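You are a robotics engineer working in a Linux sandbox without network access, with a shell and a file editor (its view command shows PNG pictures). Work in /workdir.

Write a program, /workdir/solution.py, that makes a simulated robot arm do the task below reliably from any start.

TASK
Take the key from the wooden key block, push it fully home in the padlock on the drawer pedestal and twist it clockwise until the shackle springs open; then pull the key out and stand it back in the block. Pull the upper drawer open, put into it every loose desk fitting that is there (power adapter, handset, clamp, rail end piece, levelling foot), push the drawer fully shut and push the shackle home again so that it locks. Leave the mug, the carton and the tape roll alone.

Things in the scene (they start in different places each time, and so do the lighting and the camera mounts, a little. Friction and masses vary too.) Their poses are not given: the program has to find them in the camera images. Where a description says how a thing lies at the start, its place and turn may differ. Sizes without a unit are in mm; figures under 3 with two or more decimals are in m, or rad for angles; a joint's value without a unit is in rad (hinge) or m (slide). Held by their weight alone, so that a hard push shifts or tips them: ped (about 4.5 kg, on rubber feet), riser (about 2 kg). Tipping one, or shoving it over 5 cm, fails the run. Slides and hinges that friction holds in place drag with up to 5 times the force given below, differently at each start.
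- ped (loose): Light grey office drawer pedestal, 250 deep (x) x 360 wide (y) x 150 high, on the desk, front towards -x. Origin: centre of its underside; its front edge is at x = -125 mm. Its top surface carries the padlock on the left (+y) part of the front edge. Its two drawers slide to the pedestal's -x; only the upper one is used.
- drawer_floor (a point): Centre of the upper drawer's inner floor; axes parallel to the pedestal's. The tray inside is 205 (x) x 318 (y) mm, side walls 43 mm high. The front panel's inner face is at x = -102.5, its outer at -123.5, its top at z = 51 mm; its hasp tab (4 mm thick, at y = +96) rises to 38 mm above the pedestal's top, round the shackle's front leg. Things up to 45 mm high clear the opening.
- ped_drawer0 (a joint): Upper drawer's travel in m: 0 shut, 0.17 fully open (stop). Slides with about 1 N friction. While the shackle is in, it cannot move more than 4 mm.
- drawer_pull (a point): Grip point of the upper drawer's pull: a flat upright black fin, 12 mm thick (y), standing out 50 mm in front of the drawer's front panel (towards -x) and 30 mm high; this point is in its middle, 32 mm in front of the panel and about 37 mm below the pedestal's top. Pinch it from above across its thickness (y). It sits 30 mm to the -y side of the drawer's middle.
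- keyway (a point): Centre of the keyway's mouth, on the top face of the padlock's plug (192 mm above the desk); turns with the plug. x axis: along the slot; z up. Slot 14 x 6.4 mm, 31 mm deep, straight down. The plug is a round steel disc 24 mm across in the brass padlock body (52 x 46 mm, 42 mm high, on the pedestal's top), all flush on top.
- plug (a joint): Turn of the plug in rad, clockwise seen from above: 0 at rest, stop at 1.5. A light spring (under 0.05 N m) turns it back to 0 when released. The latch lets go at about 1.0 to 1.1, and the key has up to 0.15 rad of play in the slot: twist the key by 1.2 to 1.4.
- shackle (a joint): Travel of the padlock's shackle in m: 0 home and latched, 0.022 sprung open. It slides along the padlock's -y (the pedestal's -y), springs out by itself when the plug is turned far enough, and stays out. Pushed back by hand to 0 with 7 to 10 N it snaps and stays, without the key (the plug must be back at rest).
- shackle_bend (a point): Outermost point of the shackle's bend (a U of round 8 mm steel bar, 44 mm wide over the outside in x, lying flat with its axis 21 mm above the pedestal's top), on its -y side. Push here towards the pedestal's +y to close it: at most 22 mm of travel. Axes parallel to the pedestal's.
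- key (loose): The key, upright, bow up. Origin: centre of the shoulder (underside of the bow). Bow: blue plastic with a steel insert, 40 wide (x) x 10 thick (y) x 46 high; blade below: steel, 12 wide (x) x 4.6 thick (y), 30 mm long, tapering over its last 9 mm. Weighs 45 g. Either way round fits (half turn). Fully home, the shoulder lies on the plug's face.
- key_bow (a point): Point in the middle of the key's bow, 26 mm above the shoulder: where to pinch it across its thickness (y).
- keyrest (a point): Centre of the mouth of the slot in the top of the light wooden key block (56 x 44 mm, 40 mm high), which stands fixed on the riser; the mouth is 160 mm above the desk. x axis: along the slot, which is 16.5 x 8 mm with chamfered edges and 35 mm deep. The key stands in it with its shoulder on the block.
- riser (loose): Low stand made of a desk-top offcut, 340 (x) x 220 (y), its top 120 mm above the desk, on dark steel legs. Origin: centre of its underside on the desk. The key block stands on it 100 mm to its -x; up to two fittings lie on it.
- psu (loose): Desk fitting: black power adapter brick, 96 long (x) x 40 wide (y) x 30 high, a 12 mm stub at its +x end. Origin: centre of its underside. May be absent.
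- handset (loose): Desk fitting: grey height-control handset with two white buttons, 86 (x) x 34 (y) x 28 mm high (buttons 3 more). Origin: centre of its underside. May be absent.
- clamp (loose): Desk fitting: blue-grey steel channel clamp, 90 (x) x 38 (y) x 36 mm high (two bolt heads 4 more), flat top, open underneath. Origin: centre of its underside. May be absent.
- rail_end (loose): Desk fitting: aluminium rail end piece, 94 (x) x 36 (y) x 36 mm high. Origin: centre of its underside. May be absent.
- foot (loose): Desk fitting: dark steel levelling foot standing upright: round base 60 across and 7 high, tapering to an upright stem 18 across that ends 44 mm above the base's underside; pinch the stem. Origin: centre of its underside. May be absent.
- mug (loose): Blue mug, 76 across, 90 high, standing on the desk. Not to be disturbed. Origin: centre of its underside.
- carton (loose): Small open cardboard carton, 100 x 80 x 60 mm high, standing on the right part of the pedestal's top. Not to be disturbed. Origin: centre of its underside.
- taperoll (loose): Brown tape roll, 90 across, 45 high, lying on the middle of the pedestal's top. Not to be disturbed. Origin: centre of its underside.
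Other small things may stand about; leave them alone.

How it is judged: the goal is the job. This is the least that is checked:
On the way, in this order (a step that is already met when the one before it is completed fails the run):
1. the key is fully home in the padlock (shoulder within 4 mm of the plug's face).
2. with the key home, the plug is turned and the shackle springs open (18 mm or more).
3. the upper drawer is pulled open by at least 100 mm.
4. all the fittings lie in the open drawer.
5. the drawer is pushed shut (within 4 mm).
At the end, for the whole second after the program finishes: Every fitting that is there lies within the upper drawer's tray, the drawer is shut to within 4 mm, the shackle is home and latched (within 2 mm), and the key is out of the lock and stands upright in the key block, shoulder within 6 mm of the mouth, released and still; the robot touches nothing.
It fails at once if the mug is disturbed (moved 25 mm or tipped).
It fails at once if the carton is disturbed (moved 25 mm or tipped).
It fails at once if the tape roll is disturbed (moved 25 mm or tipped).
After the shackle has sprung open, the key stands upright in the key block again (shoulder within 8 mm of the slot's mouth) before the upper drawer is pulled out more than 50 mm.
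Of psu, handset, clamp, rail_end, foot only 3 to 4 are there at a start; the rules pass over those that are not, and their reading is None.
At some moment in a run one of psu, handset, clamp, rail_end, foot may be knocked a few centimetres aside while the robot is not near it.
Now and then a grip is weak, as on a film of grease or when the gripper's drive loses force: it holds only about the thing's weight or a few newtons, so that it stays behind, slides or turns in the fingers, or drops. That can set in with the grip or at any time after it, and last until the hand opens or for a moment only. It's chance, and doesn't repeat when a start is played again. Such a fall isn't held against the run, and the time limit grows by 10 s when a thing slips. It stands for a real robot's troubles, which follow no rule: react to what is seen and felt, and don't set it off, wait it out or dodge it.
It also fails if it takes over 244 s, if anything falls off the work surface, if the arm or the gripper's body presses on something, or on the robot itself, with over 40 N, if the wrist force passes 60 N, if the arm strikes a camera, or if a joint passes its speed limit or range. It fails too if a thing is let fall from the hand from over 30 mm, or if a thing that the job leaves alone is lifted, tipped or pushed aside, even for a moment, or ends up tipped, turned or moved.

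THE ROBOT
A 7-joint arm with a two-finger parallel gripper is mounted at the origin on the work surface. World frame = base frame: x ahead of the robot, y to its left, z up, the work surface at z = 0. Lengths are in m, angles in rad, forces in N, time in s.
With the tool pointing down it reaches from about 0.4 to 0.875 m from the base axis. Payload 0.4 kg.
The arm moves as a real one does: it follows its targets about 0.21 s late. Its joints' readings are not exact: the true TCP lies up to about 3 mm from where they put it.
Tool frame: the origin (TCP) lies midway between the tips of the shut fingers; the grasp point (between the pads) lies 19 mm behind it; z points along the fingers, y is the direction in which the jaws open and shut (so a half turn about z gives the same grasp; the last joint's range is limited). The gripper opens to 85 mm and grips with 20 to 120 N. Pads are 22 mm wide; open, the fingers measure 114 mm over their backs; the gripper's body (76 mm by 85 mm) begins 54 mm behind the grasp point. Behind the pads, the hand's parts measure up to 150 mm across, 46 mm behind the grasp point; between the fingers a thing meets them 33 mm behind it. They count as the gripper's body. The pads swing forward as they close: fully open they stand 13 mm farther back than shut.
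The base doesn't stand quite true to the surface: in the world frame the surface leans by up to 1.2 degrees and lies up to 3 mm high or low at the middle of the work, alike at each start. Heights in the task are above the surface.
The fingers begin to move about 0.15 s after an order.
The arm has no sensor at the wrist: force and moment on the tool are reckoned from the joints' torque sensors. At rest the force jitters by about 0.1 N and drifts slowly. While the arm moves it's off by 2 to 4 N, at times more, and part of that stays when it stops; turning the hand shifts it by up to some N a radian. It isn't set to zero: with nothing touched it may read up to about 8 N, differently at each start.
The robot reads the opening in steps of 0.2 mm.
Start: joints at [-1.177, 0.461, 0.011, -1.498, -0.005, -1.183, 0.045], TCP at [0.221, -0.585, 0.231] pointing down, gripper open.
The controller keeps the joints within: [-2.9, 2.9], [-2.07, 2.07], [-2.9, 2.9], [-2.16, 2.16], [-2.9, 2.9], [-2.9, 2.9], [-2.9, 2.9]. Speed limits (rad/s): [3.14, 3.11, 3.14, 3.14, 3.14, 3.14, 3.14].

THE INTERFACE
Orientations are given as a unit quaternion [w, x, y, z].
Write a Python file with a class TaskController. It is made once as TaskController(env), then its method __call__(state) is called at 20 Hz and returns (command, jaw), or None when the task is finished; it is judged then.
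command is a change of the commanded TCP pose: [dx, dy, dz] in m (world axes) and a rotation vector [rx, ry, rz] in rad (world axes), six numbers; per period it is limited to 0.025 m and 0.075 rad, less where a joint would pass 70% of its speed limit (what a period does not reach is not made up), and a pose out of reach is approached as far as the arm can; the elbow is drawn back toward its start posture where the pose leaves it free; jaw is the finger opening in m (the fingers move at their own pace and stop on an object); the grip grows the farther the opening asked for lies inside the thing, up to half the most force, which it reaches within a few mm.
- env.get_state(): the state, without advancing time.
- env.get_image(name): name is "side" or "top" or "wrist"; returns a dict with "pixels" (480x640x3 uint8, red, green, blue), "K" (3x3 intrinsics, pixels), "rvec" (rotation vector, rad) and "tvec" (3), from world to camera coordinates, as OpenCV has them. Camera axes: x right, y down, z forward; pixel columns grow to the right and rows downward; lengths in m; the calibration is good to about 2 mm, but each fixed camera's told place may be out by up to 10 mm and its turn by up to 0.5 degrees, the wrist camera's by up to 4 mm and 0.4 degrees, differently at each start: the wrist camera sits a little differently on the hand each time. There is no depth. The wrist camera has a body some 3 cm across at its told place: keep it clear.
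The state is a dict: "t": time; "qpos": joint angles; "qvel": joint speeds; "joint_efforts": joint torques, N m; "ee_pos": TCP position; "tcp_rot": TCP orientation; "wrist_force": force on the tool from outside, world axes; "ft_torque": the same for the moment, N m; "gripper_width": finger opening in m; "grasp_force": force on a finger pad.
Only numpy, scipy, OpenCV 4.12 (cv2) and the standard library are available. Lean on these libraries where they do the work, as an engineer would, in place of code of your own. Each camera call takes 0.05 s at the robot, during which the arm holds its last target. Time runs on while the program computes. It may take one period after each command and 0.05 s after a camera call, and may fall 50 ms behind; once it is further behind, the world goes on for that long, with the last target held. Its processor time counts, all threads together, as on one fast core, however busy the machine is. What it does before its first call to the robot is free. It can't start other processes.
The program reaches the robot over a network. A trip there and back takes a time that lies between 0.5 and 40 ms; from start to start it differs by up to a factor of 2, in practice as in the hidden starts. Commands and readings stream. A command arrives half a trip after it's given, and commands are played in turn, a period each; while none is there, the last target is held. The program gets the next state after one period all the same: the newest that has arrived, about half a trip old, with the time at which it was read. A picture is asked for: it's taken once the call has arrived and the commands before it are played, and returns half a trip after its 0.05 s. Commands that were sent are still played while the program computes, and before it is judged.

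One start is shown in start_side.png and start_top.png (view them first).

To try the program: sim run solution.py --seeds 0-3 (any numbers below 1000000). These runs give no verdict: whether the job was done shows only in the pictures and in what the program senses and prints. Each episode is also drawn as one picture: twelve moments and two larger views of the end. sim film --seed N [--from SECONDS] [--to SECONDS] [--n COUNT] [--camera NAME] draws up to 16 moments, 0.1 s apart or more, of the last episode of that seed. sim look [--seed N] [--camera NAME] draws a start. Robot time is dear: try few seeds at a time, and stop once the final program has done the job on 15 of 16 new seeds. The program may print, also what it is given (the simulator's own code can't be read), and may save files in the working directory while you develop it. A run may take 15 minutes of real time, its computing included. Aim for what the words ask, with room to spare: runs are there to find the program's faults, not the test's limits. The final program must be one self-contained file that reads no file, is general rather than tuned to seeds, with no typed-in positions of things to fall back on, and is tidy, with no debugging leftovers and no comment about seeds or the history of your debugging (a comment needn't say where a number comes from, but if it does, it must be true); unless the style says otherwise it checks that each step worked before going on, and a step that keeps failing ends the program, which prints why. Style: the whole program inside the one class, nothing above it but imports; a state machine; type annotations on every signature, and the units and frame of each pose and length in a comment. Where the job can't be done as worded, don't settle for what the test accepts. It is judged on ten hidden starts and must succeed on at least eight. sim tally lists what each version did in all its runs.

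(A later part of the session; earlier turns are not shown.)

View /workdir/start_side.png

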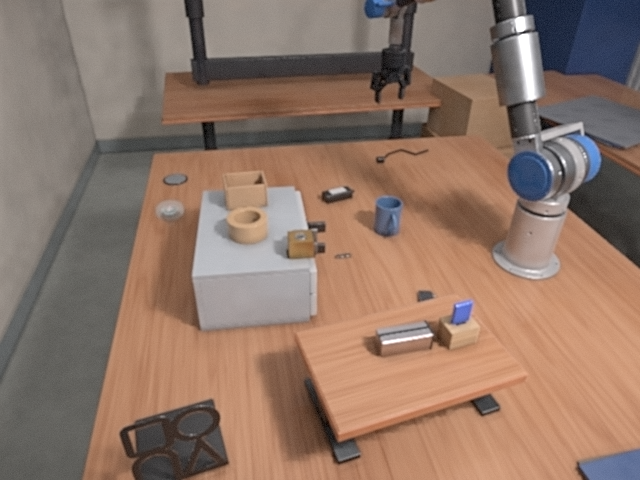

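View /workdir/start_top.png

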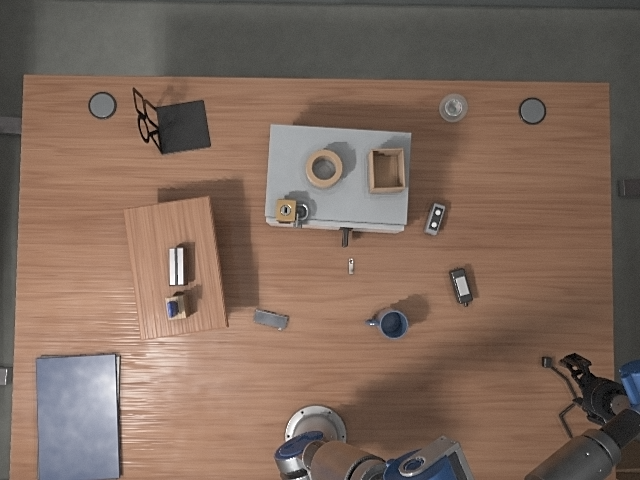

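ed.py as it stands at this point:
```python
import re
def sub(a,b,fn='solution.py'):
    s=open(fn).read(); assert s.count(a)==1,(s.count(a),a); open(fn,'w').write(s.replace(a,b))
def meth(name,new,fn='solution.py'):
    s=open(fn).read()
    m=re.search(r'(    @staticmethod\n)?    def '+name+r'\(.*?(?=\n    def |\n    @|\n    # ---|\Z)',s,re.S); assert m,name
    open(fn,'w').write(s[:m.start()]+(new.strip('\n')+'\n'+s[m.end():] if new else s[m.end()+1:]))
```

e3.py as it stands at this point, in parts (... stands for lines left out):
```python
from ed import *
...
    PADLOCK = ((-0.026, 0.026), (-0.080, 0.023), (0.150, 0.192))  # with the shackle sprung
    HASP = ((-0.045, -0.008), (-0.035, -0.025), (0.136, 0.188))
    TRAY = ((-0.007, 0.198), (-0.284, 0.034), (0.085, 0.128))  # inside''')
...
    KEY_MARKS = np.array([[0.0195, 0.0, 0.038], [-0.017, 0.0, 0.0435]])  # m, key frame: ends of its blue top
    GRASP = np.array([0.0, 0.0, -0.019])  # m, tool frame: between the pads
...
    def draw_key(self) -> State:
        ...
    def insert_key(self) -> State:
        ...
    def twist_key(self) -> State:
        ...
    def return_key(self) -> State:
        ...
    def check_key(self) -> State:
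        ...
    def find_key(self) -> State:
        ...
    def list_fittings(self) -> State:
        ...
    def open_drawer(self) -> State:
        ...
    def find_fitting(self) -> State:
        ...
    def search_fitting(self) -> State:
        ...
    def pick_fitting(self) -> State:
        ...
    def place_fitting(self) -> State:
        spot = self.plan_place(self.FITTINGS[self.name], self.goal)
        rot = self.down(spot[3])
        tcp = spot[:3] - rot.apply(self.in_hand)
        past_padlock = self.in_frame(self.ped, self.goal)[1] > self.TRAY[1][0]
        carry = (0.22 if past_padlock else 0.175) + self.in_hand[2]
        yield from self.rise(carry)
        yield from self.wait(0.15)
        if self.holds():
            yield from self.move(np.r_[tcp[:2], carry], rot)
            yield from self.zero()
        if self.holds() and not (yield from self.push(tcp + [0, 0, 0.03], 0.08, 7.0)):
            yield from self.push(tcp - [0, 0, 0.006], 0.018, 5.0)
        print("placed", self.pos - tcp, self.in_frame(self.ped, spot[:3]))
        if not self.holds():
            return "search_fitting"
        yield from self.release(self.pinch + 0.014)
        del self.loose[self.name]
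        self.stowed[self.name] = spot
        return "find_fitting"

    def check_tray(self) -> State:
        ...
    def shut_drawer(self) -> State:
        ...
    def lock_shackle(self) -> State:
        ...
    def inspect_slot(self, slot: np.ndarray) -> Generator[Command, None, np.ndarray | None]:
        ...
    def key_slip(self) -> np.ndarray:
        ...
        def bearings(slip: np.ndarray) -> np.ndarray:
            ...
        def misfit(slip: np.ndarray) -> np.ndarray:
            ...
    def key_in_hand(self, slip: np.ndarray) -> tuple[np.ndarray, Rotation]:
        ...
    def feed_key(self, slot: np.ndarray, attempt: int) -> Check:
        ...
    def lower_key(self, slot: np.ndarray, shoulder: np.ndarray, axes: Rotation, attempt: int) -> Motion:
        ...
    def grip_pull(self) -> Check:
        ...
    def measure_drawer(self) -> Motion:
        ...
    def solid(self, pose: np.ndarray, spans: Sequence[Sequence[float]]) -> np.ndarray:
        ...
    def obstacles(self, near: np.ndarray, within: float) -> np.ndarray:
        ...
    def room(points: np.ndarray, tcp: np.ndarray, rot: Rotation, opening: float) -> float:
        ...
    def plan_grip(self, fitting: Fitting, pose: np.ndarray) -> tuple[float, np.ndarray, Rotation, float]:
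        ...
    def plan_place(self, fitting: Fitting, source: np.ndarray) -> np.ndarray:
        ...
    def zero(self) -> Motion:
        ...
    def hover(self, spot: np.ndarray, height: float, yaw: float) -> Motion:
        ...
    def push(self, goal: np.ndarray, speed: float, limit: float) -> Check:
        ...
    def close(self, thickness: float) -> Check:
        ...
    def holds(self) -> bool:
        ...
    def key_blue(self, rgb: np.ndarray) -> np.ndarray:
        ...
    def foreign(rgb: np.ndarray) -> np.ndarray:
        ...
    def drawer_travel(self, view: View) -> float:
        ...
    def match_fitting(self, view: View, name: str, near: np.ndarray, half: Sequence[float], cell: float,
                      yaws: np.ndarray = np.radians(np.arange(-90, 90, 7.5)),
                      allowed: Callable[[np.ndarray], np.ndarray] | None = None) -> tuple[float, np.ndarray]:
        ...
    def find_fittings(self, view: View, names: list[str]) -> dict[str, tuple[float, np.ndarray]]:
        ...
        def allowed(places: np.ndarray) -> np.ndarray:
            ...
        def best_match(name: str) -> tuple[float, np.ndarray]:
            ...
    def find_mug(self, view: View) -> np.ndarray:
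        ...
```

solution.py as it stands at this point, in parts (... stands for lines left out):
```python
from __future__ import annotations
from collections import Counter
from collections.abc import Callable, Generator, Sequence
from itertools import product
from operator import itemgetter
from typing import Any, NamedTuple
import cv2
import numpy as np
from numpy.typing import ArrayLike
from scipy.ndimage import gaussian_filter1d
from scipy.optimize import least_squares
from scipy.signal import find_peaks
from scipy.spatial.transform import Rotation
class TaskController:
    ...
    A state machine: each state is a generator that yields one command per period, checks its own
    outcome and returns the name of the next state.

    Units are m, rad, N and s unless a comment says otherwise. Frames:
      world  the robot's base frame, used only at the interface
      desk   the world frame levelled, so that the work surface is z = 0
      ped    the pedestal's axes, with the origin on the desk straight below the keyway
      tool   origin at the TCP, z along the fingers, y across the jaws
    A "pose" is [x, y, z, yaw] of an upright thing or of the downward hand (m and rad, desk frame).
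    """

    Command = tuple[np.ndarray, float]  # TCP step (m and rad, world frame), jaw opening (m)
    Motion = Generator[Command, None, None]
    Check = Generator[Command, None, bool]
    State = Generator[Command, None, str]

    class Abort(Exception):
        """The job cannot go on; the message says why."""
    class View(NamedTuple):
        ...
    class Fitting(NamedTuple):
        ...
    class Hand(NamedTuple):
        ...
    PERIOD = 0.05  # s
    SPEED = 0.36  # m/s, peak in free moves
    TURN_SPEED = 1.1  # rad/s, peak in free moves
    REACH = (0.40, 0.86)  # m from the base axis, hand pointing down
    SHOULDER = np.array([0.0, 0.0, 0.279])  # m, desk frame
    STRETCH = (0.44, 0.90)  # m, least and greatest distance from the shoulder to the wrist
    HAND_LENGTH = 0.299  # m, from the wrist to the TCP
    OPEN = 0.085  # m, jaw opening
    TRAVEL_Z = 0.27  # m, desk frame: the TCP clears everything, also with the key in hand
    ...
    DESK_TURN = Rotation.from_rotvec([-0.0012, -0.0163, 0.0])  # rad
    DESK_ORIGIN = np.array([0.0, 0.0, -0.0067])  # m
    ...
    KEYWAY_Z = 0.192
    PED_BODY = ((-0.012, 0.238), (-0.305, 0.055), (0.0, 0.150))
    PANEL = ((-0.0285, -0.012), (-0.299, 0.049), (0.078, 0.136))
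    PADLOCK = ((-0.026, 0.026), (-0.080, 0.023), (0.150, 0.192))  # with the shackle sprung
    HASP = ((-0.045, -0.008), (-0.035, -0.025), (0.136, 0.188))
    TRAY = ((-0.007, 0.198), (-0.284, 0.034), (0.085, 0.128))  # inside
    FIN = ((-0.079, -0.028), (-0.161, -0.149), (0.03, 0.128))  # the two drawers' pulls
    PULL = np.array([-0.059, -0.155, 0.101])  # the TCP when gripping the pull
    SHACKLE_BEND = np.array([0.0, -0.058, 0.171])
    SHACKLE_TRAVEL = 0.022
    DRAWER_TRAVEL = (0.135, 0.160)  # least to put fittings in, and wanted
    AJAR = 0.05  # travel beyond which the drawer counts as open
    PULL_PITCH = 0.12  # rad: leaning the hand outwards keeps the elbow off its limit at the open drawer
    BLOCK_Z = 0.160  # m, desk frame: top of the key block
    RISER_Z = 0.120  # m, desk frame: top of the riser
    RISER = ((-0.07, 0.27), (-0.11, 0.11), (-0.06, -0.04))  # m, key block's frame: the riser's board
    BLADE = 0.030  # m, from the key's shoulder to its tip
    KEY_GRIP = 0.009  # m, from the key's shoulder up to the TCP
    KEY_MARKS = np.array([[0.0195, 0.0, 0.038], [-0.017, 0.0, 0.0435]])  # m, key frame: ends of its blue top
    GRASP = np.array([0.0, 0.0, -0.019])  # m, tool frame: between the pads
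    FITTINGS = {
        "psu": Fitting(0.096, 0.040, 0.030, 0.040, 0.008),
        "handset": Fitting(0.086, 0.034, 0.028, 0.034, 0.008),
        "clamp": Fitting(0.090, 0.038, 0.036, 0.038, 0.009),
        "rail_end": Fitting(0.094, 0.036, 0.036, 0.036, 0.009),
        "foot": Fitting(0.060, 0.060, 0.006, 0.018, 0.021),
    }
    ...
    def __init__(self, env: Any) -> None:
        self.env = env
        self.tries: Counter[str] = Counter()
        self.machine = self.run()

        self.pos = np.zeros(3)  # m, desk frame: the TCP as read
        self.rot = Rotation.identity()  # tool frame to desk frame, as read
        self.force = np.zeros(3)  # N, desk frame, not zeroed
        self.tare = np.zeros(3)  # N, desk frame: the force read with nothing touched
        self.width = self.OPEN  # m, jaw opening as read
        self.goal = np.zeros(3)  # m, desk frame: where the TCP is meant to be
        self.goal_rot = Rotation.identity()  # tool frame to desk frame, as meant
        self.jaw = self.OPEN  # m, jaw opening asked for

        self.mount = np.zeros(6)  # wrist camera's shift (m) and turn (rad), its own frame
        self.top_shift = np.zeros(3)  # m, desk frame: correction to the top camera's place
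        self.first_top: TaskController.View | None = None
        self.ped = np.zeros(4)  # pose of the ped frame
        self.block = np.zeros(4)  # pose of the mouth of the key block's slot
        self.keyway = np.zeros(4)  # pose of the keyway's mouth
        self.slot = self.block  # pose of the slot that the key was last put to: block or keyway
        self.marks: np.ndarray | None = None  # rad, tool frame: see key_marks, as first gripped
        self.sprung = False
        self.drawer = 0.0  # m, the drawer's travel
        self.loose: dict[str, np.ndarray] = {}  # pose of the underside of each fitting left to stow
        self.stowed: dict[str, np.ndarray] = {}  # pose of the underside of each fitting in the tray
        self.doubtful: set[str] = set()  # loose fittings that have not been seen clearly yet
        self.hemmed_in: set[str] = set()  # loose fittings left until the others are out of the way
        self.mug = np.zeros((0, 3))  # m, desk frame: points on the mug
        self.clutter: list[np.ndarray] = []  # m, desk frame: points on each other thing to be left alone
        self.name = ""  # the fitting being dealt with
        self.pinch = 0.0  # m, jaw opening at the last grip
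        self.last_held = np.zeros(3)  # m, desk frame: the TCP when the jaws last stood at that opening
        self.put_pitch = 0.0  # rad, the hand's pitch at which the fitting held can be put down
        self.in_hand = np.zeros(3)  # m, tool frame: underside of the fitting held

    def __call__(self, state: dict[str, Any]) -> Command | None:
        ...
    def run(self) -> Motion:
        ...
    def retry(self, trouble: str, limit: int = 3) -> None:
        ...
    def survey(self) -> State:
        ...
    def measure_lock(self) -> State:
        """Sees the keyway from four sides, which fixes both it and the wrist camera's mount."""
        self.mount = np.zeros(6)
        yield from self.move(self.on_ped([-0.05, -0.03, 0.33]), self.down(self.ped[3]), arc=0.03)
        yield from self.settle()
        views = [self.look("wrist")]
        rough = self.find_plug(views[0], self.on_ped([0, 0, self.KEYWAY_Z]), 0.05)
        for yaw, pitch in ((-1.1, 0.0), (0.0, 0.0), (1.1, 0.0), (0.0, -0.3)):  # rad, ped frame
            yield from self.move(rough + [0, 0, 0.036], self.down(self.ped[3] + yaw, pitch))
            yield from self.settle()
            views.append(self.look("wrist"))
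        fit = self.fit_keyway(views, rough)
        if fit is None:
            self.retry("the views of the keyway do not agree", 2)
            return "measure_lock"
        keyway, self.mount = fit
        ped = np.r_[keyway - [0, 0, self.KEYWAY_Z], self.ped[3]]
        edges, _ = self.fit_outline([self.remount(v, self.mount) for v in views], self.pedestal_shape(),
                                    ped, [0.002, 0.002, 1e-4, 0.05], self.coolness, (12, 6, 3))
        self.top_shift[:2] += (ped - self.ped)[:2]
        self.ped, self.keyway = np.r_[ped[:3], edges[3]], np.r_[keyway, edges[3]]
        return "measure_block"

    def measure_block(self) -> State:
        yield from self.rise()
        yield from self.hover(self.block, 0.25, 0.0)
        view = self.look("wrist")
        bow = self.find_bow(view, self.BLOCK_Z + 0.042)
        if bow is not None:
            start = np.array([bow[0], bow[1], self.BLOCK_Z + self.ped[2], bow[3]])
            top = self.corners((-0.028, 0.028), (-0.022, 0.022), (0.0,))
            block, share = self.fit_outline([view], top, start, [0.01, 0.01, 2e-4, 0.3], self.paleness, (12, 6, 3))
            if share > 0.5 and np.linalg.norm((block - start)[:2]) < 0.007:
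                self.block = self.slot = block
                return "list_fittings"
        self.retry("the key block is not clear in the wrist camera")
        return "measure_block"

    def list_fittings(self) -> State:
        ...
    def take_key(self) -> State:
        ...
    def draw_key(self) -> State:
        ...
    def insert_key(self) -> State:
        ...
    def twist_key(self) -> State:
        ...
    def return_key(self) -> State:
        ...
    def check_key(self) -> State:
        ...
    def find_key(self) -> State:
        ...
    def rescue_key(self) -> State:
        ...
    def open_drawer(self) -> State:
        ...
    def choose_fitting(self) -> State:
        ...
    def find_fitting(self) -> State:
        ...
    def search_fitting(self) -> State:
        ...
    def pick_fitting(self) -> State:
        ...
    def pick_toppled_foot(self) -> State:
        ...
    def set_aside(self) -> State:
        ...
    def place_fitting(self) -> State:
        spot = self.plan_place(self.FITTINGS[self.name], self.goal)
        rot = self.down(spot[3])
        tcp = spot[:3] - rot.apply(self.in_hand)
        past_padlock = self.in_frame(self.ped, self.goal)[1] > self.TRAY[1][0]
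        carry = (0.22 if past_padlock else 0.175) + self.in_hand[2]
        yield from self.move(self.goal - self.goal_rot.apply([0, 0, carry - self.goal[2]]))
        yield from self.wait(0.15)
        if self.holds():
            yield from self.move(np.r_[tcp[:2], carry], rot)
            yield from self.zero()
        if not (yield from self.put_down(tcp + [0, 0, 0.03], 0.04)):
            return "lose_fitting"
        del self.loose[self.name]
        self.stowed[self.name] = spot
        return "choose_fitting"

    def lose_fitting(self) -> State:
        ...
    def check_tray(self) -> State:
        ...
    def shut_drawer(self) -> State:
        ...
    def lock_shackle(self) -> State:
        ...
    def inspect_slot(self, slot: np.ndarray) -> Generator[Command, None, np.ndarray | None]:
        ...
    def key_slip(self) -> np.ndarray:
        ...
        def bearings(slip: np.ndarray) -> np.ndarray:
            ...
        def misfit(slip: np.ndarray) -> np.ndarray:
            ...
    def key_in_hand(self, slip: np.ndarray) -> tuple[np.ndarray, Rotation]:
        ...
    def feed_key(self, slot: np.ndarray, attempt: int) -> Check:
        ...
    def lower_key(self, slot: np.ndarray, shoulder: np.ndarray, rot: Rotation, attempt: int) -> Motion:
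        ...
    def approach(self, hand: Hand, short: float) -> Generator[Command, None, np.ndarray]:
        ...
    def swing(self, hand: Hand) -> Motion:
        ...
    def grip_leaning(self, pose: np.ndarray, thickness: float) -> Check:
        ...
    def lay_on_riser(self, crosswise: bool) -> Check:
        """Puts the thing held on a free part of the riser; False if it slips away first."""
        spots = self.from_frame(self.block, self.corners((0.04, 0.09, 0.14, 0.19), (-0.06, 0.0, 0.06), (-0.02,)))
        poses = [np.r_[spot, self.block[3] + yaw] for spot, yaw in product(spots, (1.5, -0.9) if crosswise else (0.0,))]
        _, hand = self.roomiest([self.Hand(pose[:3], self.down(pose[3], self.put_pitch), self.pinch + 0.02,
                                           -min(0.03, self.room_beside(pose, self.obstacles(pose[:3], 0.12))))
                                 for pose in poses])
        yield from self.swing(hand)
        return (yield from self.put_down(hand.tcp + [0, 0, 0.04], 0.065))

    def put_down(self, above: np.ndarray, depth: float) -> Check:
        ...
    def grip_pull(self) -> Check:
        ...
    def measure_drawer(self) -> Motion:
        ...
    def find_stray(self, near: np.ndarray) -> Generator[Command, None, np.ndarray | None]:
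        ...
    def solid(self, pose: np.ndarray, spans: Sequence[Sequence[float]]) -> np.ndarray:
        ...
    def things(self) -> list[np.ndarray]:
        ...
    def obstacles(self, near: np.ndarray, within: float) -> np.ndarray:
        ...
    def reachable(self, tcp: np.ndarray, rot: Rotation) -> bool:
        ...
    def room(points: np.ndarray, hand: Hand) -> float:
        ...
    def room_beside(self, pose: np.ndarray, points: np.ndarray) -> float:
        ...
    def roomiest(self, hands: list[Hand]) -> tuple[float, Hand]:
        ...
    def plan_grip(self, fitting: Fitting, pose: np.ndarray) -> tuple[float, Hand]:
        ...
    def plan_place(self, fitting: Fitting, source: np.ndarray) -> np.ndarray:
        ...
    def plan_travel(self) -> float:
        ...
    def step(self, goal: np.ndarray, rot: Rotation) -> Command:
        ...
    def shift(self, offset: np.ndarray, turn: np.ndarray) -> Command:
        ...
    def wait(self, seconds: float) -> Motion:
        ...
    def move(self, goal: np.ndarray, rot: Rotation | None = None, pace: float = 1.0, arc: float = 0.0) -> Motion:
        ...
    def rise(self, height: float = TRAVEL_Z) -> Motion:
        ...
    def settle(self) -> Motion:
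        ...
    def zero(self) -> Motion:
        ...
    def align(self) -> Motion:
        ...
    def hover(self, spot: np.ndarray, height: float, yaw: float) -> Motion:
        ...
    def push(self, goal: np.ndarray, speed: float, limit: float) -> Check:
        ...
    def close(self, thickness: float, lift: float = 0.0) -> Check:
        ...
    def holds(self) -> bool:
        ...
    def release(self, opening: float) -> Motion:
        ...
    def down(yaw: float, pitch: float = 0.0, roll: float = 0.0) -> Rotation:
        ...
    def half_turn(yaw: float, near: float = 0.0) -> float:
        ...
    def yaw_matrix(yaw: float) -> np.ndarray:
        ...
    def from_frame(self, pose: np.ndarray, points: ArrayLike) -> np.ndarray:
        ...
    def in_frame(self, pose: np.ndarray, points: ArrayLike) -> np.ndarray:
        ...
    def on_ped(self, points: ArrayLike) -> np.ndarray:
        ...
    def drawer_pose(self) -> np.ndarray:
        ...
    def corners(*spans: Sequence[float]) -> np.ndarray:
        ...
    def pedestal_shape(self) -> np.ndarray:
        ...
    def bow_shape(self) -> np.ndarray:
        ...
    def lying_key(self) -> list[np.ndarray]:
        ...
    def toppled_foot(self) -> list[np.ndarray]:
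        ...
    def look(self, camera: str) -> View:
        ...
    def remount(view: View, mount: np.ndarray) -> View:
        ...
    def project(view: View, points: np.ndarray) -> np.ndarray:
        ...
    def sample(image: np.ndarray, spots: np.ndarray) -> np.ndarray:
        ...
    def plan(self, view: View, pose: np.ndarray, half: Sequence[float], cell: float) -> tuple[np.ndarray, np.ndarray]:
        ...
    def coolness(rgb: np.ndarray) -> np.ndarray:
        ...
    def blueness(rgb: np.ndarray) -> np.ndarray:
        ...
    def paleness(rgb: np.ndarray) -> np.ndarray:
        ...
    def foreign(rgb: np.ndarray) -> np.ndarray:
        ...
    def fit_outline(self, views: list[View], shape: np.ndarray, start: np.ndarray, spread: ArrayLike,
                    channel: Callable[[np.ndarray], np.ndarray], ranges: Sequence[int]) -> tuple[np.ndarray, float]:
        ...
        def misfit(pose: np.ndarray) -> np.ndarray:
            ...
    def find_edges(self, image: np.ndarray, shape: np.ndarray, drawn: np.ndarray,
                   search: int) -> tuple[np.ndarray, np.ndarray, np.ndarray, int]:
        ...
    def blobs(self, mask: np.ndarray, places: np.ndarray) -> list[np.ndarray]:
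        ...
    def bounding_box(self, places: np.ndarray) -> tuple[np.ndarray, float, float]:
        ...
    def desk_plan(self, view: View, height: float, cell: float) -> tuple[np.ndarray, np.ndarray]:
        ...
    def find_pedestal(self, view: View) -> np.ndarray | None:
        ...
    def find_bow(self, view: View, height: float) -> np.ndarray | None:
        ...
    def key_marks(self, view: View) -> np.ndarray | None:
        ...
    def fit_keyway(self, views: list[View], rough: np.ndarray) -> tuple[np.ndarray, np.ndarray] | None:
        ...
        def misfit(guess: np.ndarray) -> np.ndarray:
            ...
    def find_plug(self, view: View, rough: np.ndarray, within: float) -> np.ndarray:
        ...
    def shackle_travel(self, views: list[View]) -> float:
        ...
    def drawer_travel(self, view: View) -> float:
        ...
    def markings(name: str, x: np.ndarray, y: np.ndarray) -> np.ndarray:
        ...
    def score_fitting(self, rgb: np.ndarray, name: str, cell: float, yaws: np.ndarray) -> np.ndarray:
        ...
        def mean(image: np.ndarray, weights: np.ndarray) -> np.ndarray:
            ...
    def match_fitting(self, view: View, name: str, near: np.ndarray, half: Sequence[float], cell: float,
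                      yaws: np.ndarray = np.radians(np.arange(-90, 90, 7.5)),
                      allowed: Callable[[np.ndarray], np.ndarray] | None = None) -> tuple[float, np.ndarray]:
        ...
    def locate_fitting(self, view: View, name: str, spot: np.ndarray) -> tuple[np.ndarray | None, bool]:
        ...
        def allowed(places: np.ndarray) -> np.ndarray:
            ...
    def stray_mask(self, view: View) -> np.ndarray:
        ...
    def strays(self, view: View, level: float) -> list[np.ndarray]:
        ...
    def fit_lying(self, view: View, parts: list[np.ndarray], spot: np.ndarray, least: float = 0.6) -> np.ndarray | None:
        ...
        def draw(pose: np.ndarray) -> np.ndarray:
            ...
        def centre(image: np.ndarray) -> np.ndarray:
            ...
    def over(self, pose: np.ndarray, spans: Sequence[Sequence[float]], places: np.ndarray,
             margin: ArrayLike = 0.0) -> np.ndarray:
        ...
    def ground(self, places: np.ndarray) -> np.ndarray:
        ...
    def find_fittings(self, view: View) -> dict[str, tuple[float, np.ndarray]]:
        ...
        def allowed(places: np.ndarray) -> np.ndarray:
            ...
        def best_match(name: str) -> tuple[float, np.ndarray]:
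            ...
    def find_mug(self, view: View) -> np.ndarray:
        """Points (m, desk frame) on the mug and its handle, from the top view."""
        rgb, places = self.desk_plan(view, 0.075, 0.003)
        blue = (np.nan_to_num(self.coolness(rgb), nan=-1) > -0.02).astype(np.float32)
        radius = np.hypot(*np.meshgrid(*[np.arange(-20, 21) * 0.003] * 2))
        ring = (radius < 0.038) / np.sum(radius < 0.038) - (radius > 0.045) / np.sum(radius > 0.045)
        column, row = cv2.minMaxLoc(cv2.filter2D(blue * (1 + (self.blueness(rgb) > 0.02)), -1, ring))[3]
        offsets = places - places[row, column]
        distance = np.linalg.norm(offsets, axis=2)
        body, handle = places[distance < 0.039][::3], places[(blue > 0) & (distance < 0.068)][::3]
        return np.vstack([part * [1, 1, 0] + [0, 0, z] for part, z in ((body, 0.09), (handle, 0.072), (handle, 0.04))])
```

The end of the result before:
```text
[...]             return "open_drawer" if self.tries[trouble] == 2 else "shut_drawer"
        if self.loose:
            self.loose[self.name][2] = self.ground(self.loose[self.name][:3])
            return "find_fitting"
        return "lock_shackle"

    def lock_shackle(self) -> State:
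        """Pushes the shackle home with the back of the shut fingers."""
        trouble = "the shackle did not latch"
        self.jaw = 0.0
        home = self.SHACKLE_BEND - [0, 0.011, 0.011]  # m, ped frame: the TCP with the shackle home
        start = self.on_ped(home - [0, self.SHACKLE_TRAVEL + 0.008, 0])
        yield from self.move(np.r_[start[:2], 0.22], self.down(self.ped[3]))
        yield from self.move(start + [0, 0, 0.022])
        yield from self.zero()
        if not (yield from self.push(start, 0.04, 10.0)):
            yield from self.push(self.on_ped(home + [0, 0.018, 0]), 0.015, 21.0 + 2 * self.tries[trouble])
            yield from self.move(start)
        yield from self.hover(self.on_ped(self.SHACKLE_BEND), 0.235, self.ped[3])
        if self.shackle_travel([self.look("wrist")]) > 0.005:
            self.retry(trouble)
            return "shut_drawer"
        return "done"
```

```bash
cd /workdir; cat > e12.py <<'E'
from ed import *
sub('(-0.06, 0.0, 0.06), (-0.02,)','(0.0, -0.045, 0.045), (-0.02,)')
sub('(0.22 if past_padlock','(0.23 if past_padlock')
sub('yield from self.move(self.goal - self.goal_rot.apply([0, 0, carry - self.goal[2]]))','yield from self.rise(carry)')
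sub('''    def measure_block(self) -> State:
        yield from self.rise()
''','''    def measure_block(self) -> State:
''')
sub('places[distance < 0.039]','places[distance < 0.041]')
sub('from four sides','in five views')
sub('''      tool   origin at the TCP, z along the fingers, y across the jaws
''','''      tool   origin at the TCP, z along the fingers, y across the jaws
      key    origin at its shoulder, x along the bow, z up
    Numbers written out in the states are lengths and heights (m) in the desk frame, or in the ped
    frame inside on_ped.
''')
sub('# m, tool frame: underside of the fitting held','# m, frame of the upright tool: underside of the fitting held')
E
python3 e12.py; awk 'length>120{print FILENAME": "FNR}' solution.py; sed -n '522,$p' solution.py; sim run solution.py --seeds 100-103
```

```text
solution.py: 1131
solution.py: 1199
        return "done"

    # ------------------------------------------------------------------ handling

    def inspect_slot(self, slot: np.ndarray) -> Generator[Command, None, np.ndarray | None]:
        """Looks straight down on a slot (a pose); the pose of the key's shoulder if it stands there."""
        yield from self.hover(slot, slot[2] + 0.068, slot[3])
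        pose, share = self.fit_outline([self.look("wrist")], self.bow_shape(), slot, [0.01, 0.01, 2e-4, 0.3],
                                       self.blueness, (12, 6, 3))
        return pose if share > 0.45 else None

    def key_slip(self) -> np.ndarray:
        """How far the held key has slid along the tool's z (m) and turned about its y (rad)."""
        def bearings(slip: np.ndarray) -> np.ndarray:
            shoulder, rot = self.key_in_hand(slip)
            x, _, z = (shoulder + rot.apply(self.KEY_MARKS) - self.rot.inv().apply(view.place - self.pos)).T
            return np.arctan2(x, z)

        def misfit(slip: np.ndarray) -> np.ndarray:
            return bearings(slip) - bearings(np.zeros(2)) - (marks - self.marks)

        view = self.look("wrist")
        marks = self.key_marks(view)
        if marks is None or self.marks is None or np.abs(marks - self.marks).max() < 0.011:
            return np.zeros(2)
        return least_squares(misfit, np.zeros(2), x_scale=[0.01, 0.3], bounds=([-0.02, -0.6], [0.035, 0.6])).x

    def key_in_hand(self, slip: np.ndarray) -> tuple[np.ndarray, Rotation]:
        """The key's shoulder (m) and axes in the tool frame, after a slip as key_slip gives it."""
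        turn = Rotation.from_rotvec([0.0, slip[1], 0.0])
        return self.GRASP + turn.apply([0, 0, self.KEY_GRIP + slip[0]] - self.GRASP), turn * self.down(0.0)

    def feed_key(self, slot: np.ndarray, attempt: int) -> Check:
        """Carries the key to a slot (a pose) and pushes it in; True if its shoulder lies on the mouth."""
        self.slot = slot
        yield from self.move(np.r_[slot[:2], self.TRAVEL_Z], self.down(slot[3]))
        yield from self.settle()
        if not self.holds():
            return False
        shoulder, axes = self.key_in_hand(self.key_slip())
        yield from self.lower_key(slot, shoulder, Rotation.from_rotvec([0, 0, slot[3]]) * axes.inv(), attempt)
        shoulder, _ = self.key_in_hand(self.key_slip())
        gap = (self.pos + self.rot.apply(shoulder))[2] - slot[2]
        return self.holds() and gap < 0.004

    def lower_key(self, slot: np.ndarray, shoulder: np.ndarray, rot: Rotation, attempt: int) -> Motion:
        """Lowers the key, its shoulder (m) given in the tool frame, into a slot (a pose) until it stops.

        rot is the hand's turn (desk frame) that holds the key upright. Each attempt aims a little differently.
        """
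        nudges = np.array([[0, 0], [2, 0], [-2, 0], [0, 1.5], [0, -1.5], [4, 0], [-4, 0]]) / 1000  # m, slot frame
        home = self.from_frame(slot, np.r_[nudges[attempt], 0]) - rot.apply(shoulder)
        yield from self.move(home + [0, 0, self.BLADE + 0.006], rot, pace=0.7)
        yield from self.align()
        if (yield from self.push(home - [0, 0, 0.005], 0.012, 9.0)):
            yield self.step(self.goal + [0, 0, 0.0008], rot)
        yield from self.wait(0.3)

    def approach(self, hand: Hand, short: float) -> Generator[Command, None, np.ndarray]:
        """Comes down to short (m) above a hand pose and returns where the TCP then is (m, desk frame)."""
        above = hand.tcp + [0, 0, short]
        yield from self.rise(0.23)
        self.jaw = hand.opening
        yield from self.move(np.r_[above[:2], max(0.23, self.goal[2] - 0.03)], hand.rot)
        yield from self.move(above)
        yield from self.zero()
        return above

    def swing(self, hand: Hand) -> Motion:
        """Goes high above a hand pose by way of the upright hand, so that the last joint does not wind up."""
        high = np.r_[hand.tcp[:2], 0.3]
        yield from self.rise(high[2])
        yaw = (self.goal_rot.as_euler("ZYX")[0] + hand.rot.as_euler("ZYX")[0]) / 2
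        middle = (self.goal + high) / 2
        middle[:2] *= max(1.0, 0.5 / np.linalg.norm(middle[:2]))
        yield from self.move(middle, self.down(yaw), pace=0.7)
        yield from self.move(high, hand.rot, pace=0.7)
        yield from self.zero()

    def grip_leaning(self, pose: np.ndarray, thickness: float) -> Check:
        """Grips a lying thing of that thickness (m) at a pose so that its x axis can be turned downwards.

        Where there is no room to lean, the hand grips upright and put_pitch is 0: the thing must be moved first.
        """
        hands = []
        bearing = np.arctan2(pose[1], pose[0])
        for lean, turns in product((0.8, 0.65, 0.5, 0.35, 0.0), (-1, 0, 1)):
            yaw = pose[3] + turns * np.pi
            if abs(yaw - bearing) < 2.2:
                tcp = self.from_frame(pose, [0.011 * np.cos(lean), 0, 0.011 * np.sin(lean)])  # a pad's corner is down
                hands.append(self.Hand(tcp, self.down(yaw, lean if turns else -lean), thickness + 0.016,
                                       0.001 * abs(yaw) - 0.02 * lean))
        room, hand = self.roomiest(hands)
        if room < 0.001:
            self.retry("there is no room for the hand at a fallen thing", 1)
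            return False
        pitch = round(hand.rot.as_euler("ZYX")[1], 3)
        self.put_pitch = pitch - np.sign(pitch) * np.pi / 2
        yield from self.swing(hand)
        yield from self.approach(hand, 0.02)
        yield from self.align()
        yield from self.push(hand.tcp - [0, 0, 0.012], 0.012, 5.0)
        yield from self.rise(self.goal[2] + 0.003)
        yield from self.settle()
        if (yield from self.close(thickness)):
            return True
        yield from self.release(hand.opening)
        return False

    def lay_on_riser(self, crosswise: bool) -> Check:
        """Puts the thing held on a free part of the riser; False if it slips away first."""
        spots = self.from_frame(self.block, self.corners((0.04, 0.09, 0.14, 0.19), (0.0, -0.045, 0.045), (-0.02,)))
        poses = [np.r_[spot, self.block[3] + yaw] for spot, yaw in product(spots, (1.5, -0.9) if crosswise else (0.0,))]
        _, hand = self.roomiest([self.Hand(pose[:3], self.down(pose[3], self.put_pitch), self.pinch + 0.02,
                                           -min(0.03, self.room_beside(pose, self.obstacles(pose[:3], 0.12))))
                                 for pose in poses])
        yield from self.swing(hand)
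        return (yield from self.put_down(hand.tcp + [0, 0, 0.04], 0.065))

    def put_down(self, above: np.ndarray, depth: float) -> Check:
        """Lowers the thing held, slowly for up to depth (m) below above (m, desk frame), and lets go.

        False if it has slipped away before that.
        """
        if self.holds() and (yield from self.push(above, 0.08, 8.0)):
            yield from self.rise(self.goal[2] + 0.005)
            yield from self.settle()
        if self.holds():
            yield from self.push(above - [0, 0, depth], 0.018, 5.0)
        if not self.holds():
            return False
        yield from self.release(self.pinch + 0.014)
        return True

    def grip_pull(self) -> Check:
        pull = self.on_ped(self.PULL - [self.drawer, 0, 0])
        yield from self.approach(self.Hand(pull, self.down(self.ped[3], self.PULL_PITCH), 0.04), 0.04)
        return not (yield from self.push(pull, 0.06, 10.0)) and (yield from self.close(0.012))

    def measure_drawer(self) -> Motion:
        """Updates the drawer's travel, and the places of what lies in it, from a view of its front panel."""
        yield from self.hover(self.on_ped([-0.02, np.mean(self.TRAY[1]), 0]), 0.24, self.ped[3])
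        before = self.drawer_pose()
        self.drawer = self.drawer_travel(self.look("wrist"))
        for pose in self.stowed.values():
            pose += self.drawer_pose() - before

    def find_stray(self, near: np.ndarray) -> Generator[Command, None, np.ndarray | None]:
        """Clears the top camera's view; the ground (m, desk frame) under the unknown thing closest to near."""
        side = -np.sign(near[1])
        yield from self.hover(np.array([0.55, 0.15 * side]), 0.3, 0.0)
        yield from self.hover(np.array([0.38, 0.5 * side]), 0.3, 0.0)
        view = self.look("top")
        spots = []
        for level in self.ped[2] + np.array([self.RISER_Z, self.TRAY[2][0], 0.0]):
            for blob in self.strays(view, level):
                (_, length, width), spot = self.bounding_box(blob), np.r_[blob[:, :2].mean(axis=0), level]
                if 0.035 < length < 0.14 and width > 0.018 and abs(self.ground(spot) - level) < 0.01:
                    spots.append((np.linalg.norm(spot[:2] - near[:2]) - level / 2, spot))  # higher ground hides lower
        distance, spot = min(spots, key=itemgetter(0), default=(np.inf, None))
        return spot if distance < 0.3 else None

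    # ------------------------------------------------------------------ room for the hand

    def solid(self, pose: np.ndarray, spans: Sequence[Sequence[float]]) -> np.ndarray:
        """Points (m, desk frame) filling a box that spans x, y and z (m) in the frame of a pose."""
        steps = [np.linspace(low, high, int((high - low) / 0.012) + 2) for low, high in spans]
        return self.from_frame(pose, np.stack(np.meshgrid(*steps), axis=-1).reshape(-1, 3))

    def things(self) -> list[np.ndarray]:
        """Points (m, desk frame) on each known thing, except the riser and the fitting being dealt with."""
        drawer = self.drawer_pose()
        (front, back), (right, left), heights = self.TRAY
        walls = [((front, back), (right - 0.007, right), heights), ((front, back), (left, left + 0.007), heights),
                 ((front - 0.005, front), (right, left), heights)]
        parts = [self.mug, *self.clutter, self.solid(self.ped, self.PED_BODY), self.solid(self.ped, self.PADLOCK),
                 *[self.solid(drawer, spans) for spans in (self.PANEL, self.HASP, self.FIN, *walls)],
                 self.solid(self.ped, (*self.FIN[:2], (0.03, 0.06))),
                 self.solid(self.block, ((-0.02, 0.02), (-0.005, 0.005), (0.0, 0.046))),
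                 self.solid(self.block, ((-0.028, 0.028), (-0.022, 0.022), (-0.04, 0.0)))]
        for name, pose in (self.loose | self.stowed).items():
            length, width, face, _, _ = self.FITTINGS[name]
            if name != self.name:
                parts.append(self.solid(pose, ((-length / 2, length / 2), (-width / 2, width / 2), (0, face))))
                parts.append(self.solid(pose, ((-0.009, 0.009), (-0.009, 0.009), (0, 0.044))))
        return parts

    def obstacles(self, near: np.ndarray, within: float) -> np.ndarray:
        """Points (m, desk frame) to keep clear of, within (m) of a hand at near (m, desk frame)."""
        riser = [self.solid(self.block, self.RISER)] if near[2] < self.RISER_Z - 0.01 else []
        points = np.vstack(self.things() + riser)
        return points[(np.linalg.norm(points[:, :2] - near[:2], axis=1) < within) & (points[:, 2] > near[2] - 0.025)]

    def reachable(self, tcp: np.ndarray, rot: Rotation) -> bool:
        """Whether the arm holds the hand at tcp (m, desk frame) with its elbow in range and its wrist bent."""
        fingers = rot.apply([0, 0, 1])
        arm = tcp - self.HAND_LENGTH * fingers - self.SHOULDER
        stretch, bearing = np.linalg.norm(arm), np.arctan2(arm[1], arm[0])
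        if not self.STRETCH[0] < stretch < self.STRETCH[1]:
            return False
        dip = np.arccos(stretch / 0.92) - np.arcsin(arm[2] / stretch)  # of the forearm; 0.92 m is the straight arm
        return bool(fingers @ Rotation.from_euler("ZY", [bearing, dip]).apply([1, 0, 0]) < np.cos(0.25))

    @staticmethod
    def room(points: np.ndarray, hand: Hand) -> float:
        """Least distance (m; negative inside) of points (m, desk frame) from the hand and its camera."""
        x, y, z = ((points - hand.tcp) @ hand.rot.as_matrix()).T
        depths = [0.0, 0.015, 0.04, 0.05, 0.095, 0.112, 0.125]  # m behind the TCP
        half_y = np.r_[hand.opening / 2 + np.array([0.008, 0.012, 0.016, 0.033]), 0.07, 0.07, 0.045]
        body = np.max([np.abs(x) - np.interp(-z, [0.03, 0.04, 0.068, 0.073], [0.012, 0.02, 0.02, 0.04]),
                       np.abs(y) - np.interp(-z, depths, half_y), z], axis=0)
        camera = np.max([np.abs(x - 0.065) - 0.032, np.abs(y) - 0.026, np.abs(z + 0.15) - 0.025], axis=0)
        return float(np.minimum(body, camera).min(initial=1.0))

    def room_beside(self, pose: np.ndarray, points: np.ndarray) -> float:
        """Least level distance (m) from the fitting or key being dealt with, at a pose, to points (m, desk frame)."""
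        size = self.FITTINGS[self.name][:2] if self.name else (0.1, 0.04)
        return float((np.abs(self.in_frame(pose, points)[:, :2]) - np.divide(size, 2)).max(axis=1).min(initial=1.0))

    def roomiest(self, hands: list[Hand]) -> tuple[float, Hand]:
        """The plainest of the hand poses that has room enough, and its room (m)."""
        hands = [hand for hand in hands if self.reachable(hand.tcp, hand.rot)]
        if not hands:
            raise self.Abort("a fallen thing lies out of reach")
        points = self.obstacles(hands[0].tcp, 0.26)
        rooms = [self.room(points, hand) for hand in hands]
        best = np.argmax([min(room, 0.01) - hand.cost - (room < 0.001) for room, hand in zip(rooms, hands)])
        return rooms[best], hands[best]

    def plan_grip(self, fitting: Fitting, pose: np.ndarray) -> tuple[float, Hand]:
        """A grip from above on a fitting at a pose, shifted or leaning if need be, and its room (m)."""
        is_round = fitting.length == fitting.width
        yaws = np.linspace(-1.5, 1.5, 11) if is_round else [self.half_turn(pose[3])]
        shifts = [0.0] if is_round else [0.0, 0.012, -0.012, 0.024, -0.024]  # m along the fitting
        hands = []
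        for yaw, shift, roll, gap in product(yaws, shifts, np.linspace(-0.4, 0.4, 9), (0.018, 0.012)):
            rot = self.down(yaw, 0.0, roll)
            pads = self.from_frame(pose, [shift, 0, fitting.tips + 0.012 + 0.015 * abs(roll)])
            hands.append(self.Hand(pads + rot.apply([0, 0, 0.012]), rot, fitting.pinch + gap + 0.02 * abs(roll),
                                   0.03 * abs(roll) + 0.12 * abs(shift) + 0.001 * abs(yaw) - 0.2 * gap))
        return self.roomiest(hands)

    def plan_place(self, fitting: Fitting, source: np.ndarray) -> np.ndarray:
        """Pose in the tray, on the side of source (m, desk frame), with room for the fitting and the fingers."""
        (front, _), (right, left), (floor, _) = self.TRAY
        points = self.obstacles(self.on_ped([front - self.drawer / 2, (right + left) / 2, floor]), 0.2)
        points = points[self.in_frame(self.ped, points)[:, 0] < 0.01]
        spots, merits = [], []
        for y in np.arange(right + 0.035, left - 0.03, 0.004):
< truncated lines 252-615 >
...rough, np.zeros(6)], x_scale=0.001)
        return (fit.x[:3], fit.x[3:]) if np.abs(fit.fun).max() < 6 else None

    def find_plug(self, view: View, rough: np.ndarray, within: float) -> np.ndarray:
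        """Centre (m, desk frame) of the steel disc with its dark slot in the brass, within (m) of rough."""
        cell = 0.0002  # m
        rgb, places = self.plan(view, np.r_[rough, self.ped[3]], [within + 85 * cell] * 2, cell)
        rgb = np.nan_to_num(rgb, nan=128.0)
        x, y = np.meshgrid(*[np.arange(-85, 86, dtype=np.float32) * cell] * 2)
        disc = (np.hypot(x, y) < 0.0124).astype(np.float32)
        face = ((np.abs(x) > 0.007) | (np.abs(y) > 0.0032)).astype(np.float32)[55:-55, 38:-38]
        score = (cv2.matchTemplate(self.coolness(rgb), disc, cv2.TM_CCOEFF_NORMED)
                 + cv2.matchTemplate(rgb[55:-55, 38:-38, 1], face, cv2.TM_CCOEFF_NORMED))
        column, row = cv2.minMaxLoc(score)[3]
        return places[row + 85, column + 85]

    def shackle_travel(self, views: list[View]) -> float:
        """The travel (m) at which the two rims of the shackle's bend lie best on edges."""
        travels = np.arange(-0.003, self.SHACKLE_TRAVEL + 0.004, 0.0005)
        angles = np.linspace(-1.0, 1.0, 40)
        outwards = np.c_[np.sin(angles), -np.cos(angles), np.zeros_like(angles)]
        centres = self.SHACKLE_BEND + np.outer(0.022 - travels, [0, 1, 0])
        score = np.zeros_like(travels)
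        for view, radius in product(views, (0.0142, 0.0218)):  # m
            inner, outer = (self.sample(view.pixels, self.project(view, self.on_ped(centres[:, None] + outwards * r)))
                            for r in (radius - 0.0008, radius + 0.0008))
            score += np.nan_to_num(np.sqrt(np.abs(inner - outer) / (inner + outer + 10))).mean(axis=(1, 2))
        return float(travels[score.argmax()])

    def drawer_travel(self, view: View) -> float:
        """The travel (m), from where the desk's wood ends and the drawer's front panel begins."""
        middle = self.on_ped([self.PANEL[0][0] - 0.085, np.mean(self.TRAY[1]), self.PANEL[2][1]])
        rgb, places = self.plan(view, np.r_[middle, self.ped[3]], (0.1, 0.09), 0.0005)
        profile = np.ma.median(np.ma.masked_invalid(self.coolness(rgb[::4])), axis=0).filled(np.nan)
        rise = np.nan_to_num(gaussian_filter1d(profile, 2, order=1))
        edges, _ = find_peaks(rise, height=0.011)
        if len(edges) == 0:
            raise self.Abort("the drawer's front panel is not in sight")
        travel = self.PANEL[0][0] - self.in_frame(self.ped, places[0, edges[0]])[0]
        return float(travel)

    @staticmethod
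    def markings(name: str, x: np.ndarray, y: np.ndarray) -> np.ndarray:
        """Relative brightness of a fitting's top at distances x and y (m, own frame) from its middle."""
        if name == "psu":
            return 1.0 * ((x < 0.025) & (y < 0.0135))
        if name == "handset":
            return 0.5 * ((x > 0.033) | (y > 0.012)) + (np.hypot(x - 0.018, y) < 0.007)
        if name == "clamp":
            return 1.0 * (np.hypot(x - 0.028, y) < 0.006)
        return 1.0 * (y > 0.0035)

    def score_fitting(self, rgb: np.ndarray, name: str, cell: float, yaws: np.ndarray) -> np.ndarray:
        """How well (up to 1) a fitting's outline and markings fit at each yaw (rad) and pixel of a plan."""
        def mean(image: np.ndarray, weights: np.ndarray) -> np.ndarray:
            return cv2.filter2D(image, -1, (weights / np.abs(weights).sum()).astype(np.float32))

        fitting = self.FITTINGS[name]
        solid = self.foreign(rgb)
        grey = np.nan_to_num(rgb[..., 0] / 255 - (name == "clamp") * 0.6 * np.maximum(self.coolness(rgb), 0))
        reach = int(0.058 / cell)
        across = np.dstack(np.meshgrid(*[np.arange(-reach, reach + 1) * cell] * 2))
        if name == "foot":
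            radius = np.linalg.norm(across, axis=2) - fitting.width / 2
            dull = solid * (self.blueness(rgb) < 0.035)
            return (mean(dull, np.clip(-radius, 0, 0.012)) ** 2 - mean(solid, (radius > 0.001) & (radius < 0.013)))[None]
        scores = []
        for yaw in yaws:
            x, y = np.abs(across @ self.yaw_matrix(yaw)[:2, :2]).transpose(2, 0, 1)
            top = (x < fitting.length / 2 - 0.003) & (y < fitting.width / 2 - 0.002)
            flanks = (x < fitting.length / 2) & (np.abs(y - fitting.width / 2 - 0.010) < 0.006)
            marks = self.markings(name, x, y)
            marks = (marks - marks[top].mean()) / marks[top].std() * top
            contrast = np.sqrt(np.maximum(mean(grey * grey, top) - mean(grey, top) ** 2, 0) + 2e-4)
            likeness = mean(grey, marks) * np.abs(marks[top]).mean() / contrast
            scores.append(likeness * mean(solid, top) ** 2 * (1 - 0.3 * mean(solid, flanks)))
        return np.array(scores)

    def match_fitting(self, view: View, name: str, near: np.ndarray, half: Sequence[float], cell: float,
                      yaws: np.ndarray = np.radians(np.arange(-90, 90, 7.5)),
                      allowed: Callable[[np.ndarray], np.ndarray] | None = None) -> tuple[float, np.ndarray]:
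        """Score and pose of the best match for an upright fitting in a plan round near (m, desk frame)."""
        face = self.FITTINGS[name].face
        rgb, places = self.plan(view, np.r_[near + [0, 0, face], 0.0], half, cell)
        scores = self.score_fitting(rgb, name, cell, yaws) * (1 if allowed is None else allowed(places - [0, 0, face]))
        turn, row, column = np.unravel_index(scores.argmax(), scores.shape)
        return float(scores.max()), np.r_[places[row, column, :2], near[2], 0.0 if name == "foot" else yaws[turn]]

    def locate_fitting(self, view: View, name: str, spot: np.ndarray) -> tuple[np.ndarray | None, bool]:
        """Pose of a fitting that lies near spot (m, desk frame) on the same ground, and whether it is upright."""
        def allowed(places: np.ndarray) -> np.ndarray:
            return np.abs(self.ground(places) - spot[2]) < 0.01

        length, width, face, _, _ = self.FITTINGS[name]
        score, pose = self.match_fitting(view, name, spot, (0.15, 0.15), 0.002, allowed=allowed)
        if score > (0.9 if name == "foot" else 0.64 if name in self.doubtful else 0.56):
            yaws = pose[3] + np.linspace(-0.1, 0.1, 9)
            return self.match_fitting(view, name, pose[:3], (0.065, 0.065), 0.001, yaws)[1], True
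        if name in self.doubtful:
            return None, False
        if name == "foot":
            toppled = self.fit_lying(view, self.toppled_foot(), spot, max(0.6, score - 0.05))
            return (pose, True) if toppled is None and score > 0.7 else (toppled, False)
        side = (width + face) / 2
        box = self.corners((-length / 2, length / 2), (-side / 2, side / 2), (0.01, side))
        return self.fit_lying(view, [box], spot), False

    def stray_mask(self, view: View) -> np.ndarray:
        """1 at the pixels that show neither wood nor a known thing."""
        mask = (self.foreign(view.pixels) > 0.5).astype(np.float32)
        if self.name == "foot":  # its underside mirrors the wood's colour, but is much darker
            red = view.pixels[..., 0]
            mask[red < 0.57 * np.nanmedian(red)] = 1
        for part in self.things():
            drawn = self.project(view, part)
            if np.abs(drawn).max() < 5000:
                hull = cv2.convexHull(drawn.round().astype(np.int32))
                cv2.fillConvexPoly(mask, hull, 0)
                cv2.polylines(mask, [hull], True, 0, 5)
        return mask

    def strays(self, view: View, level: float) -> list[np.ndarray]:
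        """Places (m, desk frame) of each unknown thing in the top view, were it lying at level (m, desk frame)."""
        _, places = self.desk_plan(view, level + 0.01, 0.003)
        radius = np.linalg.norm(places[..., :2], axis=2)
        mask = (self.sample(self.stray_mask(view), self.project(view, places)) > 0.5) & (radius < self.REACH[1])
        return self.blobs(cv2.morphologyEx(mask.astype(np.uint8), cv2.MORPH_OPEN, np.ones((3, 3))), places)

    def fit_lying(self, view: View, parts: list[np.ndarray], spot: np.ndarray, least: float = 0.6) -> np.ndarray | None:
        """Pose at which convex parts (m, own frame) best cover an unknown patch near spot (m, desk frame).

        None unless the two outlines share that least part of their joint area.
        """
        def draw(pose: np.ndarray) -> np.ndarray:
            image = np.zeros(mask.shape, np.uint8)
            for part in parts:
                drawn = (16 * self.project(view, self.from_frame(pose, part))).astype(np.int32)
                cv2.fillConvexPoly(image, cv2.convexHull(drawn), 1, shift=4)
            return image

        def centre(image: np.ndarray) -> np.ndarray:
            moments = cv2.moments(image)
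            ray = view.axes @ np.linalg.solve(view.matrix, [moments["m10"], moments["m01"], moments["m00"] + 1e-9])
            return view.place[:2] + ray[:2] * (spot[2] - view.place[2]) / ray[2]

        mask = cv2.morphologyEx(self.stray_mask(view).astype(np.uint8), cv2.MORPH_CLOSE, np.ones((3, 3)))
        _, labels, stats, _ = cv2.connectedComponentsWithStats(cv2.morphologyEx(mask, cv2.MORPH_OPEN, np.ones((5, 5))))
        sizes = stats[:, cv2.CC_STAT_AREA] / max(1, cv2.countNonZero(draw(np.r_[spot, 0.0])))
        best, best_overlap = None, least
        for label in np.flatnonzero((sizes > 0.55) & (sizes < 1.7)):
            patch = (labels == label).astype(np.uint8)
            middle = centre(patch)
            if np.linalg.norm(middle - spot[:2]) > 0.16:
                continue
            for yaw in np.radians(np.arange(-180, 180, 3)):
                pose = np.r_[middle, spot[2], yaw]
                pose[:2] += middle - centre(draw(pose))
                image = draw(pose)
                overlap = cv2.countNonZero(image & patch) / cv2.countNonZero(image | patch)
                if overlap > best_overlap and abs(self.ground(pose[:3]) - spot[2]) < 0.01:
                    best, best_overlap = pose, overlap
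        return best

    def over(self, pose: np.ndarray, spans: Sequence[Sequence[float]], places: np.ndarray,
             margin: ArrayLike = 0.0) -> np.ndarray:
        """Which places (m, desk frame) are above or below a box (m, frame of a pose) grown by margin (m)."""
        low, high = np.transpose(spans[:2])
        local = self.in_frame(pose, places)[..., :2]
        return ((local > low - margin) & (local < high + margin)).all(axis=-1)

    def ground(self, places: np.ndarray) -> np.ndarray:
        """Height (m, desk frame) of the desk, riser, pedestal or tray at places (m, desk frame)."""
        return self.ped[2] + np.select(
            [self.over(self.block, self.RISER, places, 0.006), self.over(self.ped, self.PED_BODY, places),
             self.over(self.drawer_pose(), self.TRAY, places)], [self.RISER_Z, self.PED_BODY[2][1], self.TRAY[2][0]])

    def find_fittings(self, view: View) -> dict[str, tuple[float, np.ndarray]]:
        """Score and pose of those fittings that the top view may show upright on the desk or the riser."""
        def allowed(places: np.ndarray) -> np.ndarray:
            radius = np.linalg.norm(places[..., :2], axis=-1)
            free = (np.abs(self.ground(places) - places[..., 2]) < 0.01) & (radius > 0.37) & (radius < self.REACH[1])
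            for centre in (self.mug.mean(axis=0), self.block):
                free &= np.linalg.norm(places[..., :2] - centre[:2], axis=-1) > 0.055
            free &= ~self.over(self.ped, self.PED_BODY, places, (0.06, 0.015))
            for other, (_, pose) in found.items():
                half = np.array(self.FITTINGS[other][:2]) / 2 + 0.008
                free &= (np.abs(self.in_frame(pose, places)[..., :2]) > half).any(axis=-1)
            return free

        def best_match(name: str) -> tuple[float, np.ndarray]:
            riser = self.from_frame(self.block, [0.1, 0.0, self.RISER_Z - self.BLOCK_Z])
            areas = ((np.array([0.52, 0.0, self.ped[2]]), (0.34, 0.65), 0.003), (riser, (0.22, 0.19), 0.0025))
            return max((self.match_fitting(view, name, *area, allowed=allowed) for area in areas), key=itemgetter(0))

        found: dict[str, tuple[float, np.ndarray]] = {}
        matches = [(*best_match(name), name) for name in self.FITTINGS if name != "foot"]
        for score, pose, name in sorted(matches, key=itemgetter(0), reverse=True):
            if score > 0.38 and not allowed(pose[:3]):
                score, pose = best_match(name)
            if score > 0.38:
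                found[name] = score, pose
        # The foot has no markings, so it is only sought where no other fitting lies.
        if (foot := best_match("foot"))[0] > 0.35:
            found["foot"] = foot
        return found

    def find_mug(self, view: View) -> np.ndarray:
        """Points (m, desk frame) on the mug and its handle, from the top view."""
        rgb, places = self.desk_plan(view, 0.075, 0.003)
        blue = (np.nan_to_num(self.coolness(rgb), nan=-1) > -0.02).astype(np.float32)
        radius = np.hypot(*np.meshgrid(*[np.arange(-20, 21) * 0.003] * 2))
        ring = (radius < 0.038) / np.sum(radius < 0.038) - (radius > 0.045) / np.sum(radius > 0.045)
        column, row = cv2.minMaxLoc(cv2.filter2D(blue * (1 + (self.blueness(rgb) > 0.02)), -1, ring))[3]
        offsets = places - places[row, column]
        distance = np.linalg.norm(offsets, axis=2)
        body, handle = places[distance < 0.041][::3], places[(blue > 0) & (distance < 0.068)][::3]
        return np.vstack([part * [1, 1, 0] + [0, 0, z] for part, z in ((body, 0.09), (handle, 0.072), (handle, 0.04))])
seed 100: ran (137.04 s, 4.33 s of it while the program computed)
  peaks (forces smoothed over 0.04 s; joint_speed as a share of its limit): {'wrist_N': 26.69, 'joint_speed': 0.41}
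  printed:
    Done: fittings stowed, drawer shut and locked, key in its block.
seed 101: ran (125.32 s, 4.4 s of it while the program computed)
  peaks (forces smoothed over 0.04 s; joint_speed as a share of its limit): {'wrist_N': 24.89, 'joint_speed': 0.34}
  printed:
    Done: fittings stowed, drawer shut and locked, key in its block.
seed 102: ran (125.41 s, 4.17 s of it while the program computed)
  peaks (forces smoothed over 0.04 s; joint_speed as a share of its limit): {'wrist_N': 29.18, 'joint_speed': 0.35}
  printed:
    Done: fittings stowed, drawer shut and locked, key in its block.
seed 103: ran (125.88 s, 4.09 s of it while the program computed)
  peaks (forces smoothed over 0.04 s; joint_speed as a share of its limit): {'wrist_N': 26.23, 'joint_speed': 0.33}
  printed:
    Done: fittings stowed, drawer shut and locked, key in its block.
seed 100 drawn, picture: /workdir/pics/film_28_100.png
seed 101 drawn, picture: /workdir/pics/film_28_101.png
seed 102 drawn, picture: /workdir/pics/film_28_102.png
seed 103 drawn, picture: /workdir/pics/film_28_103.png
4 run
```

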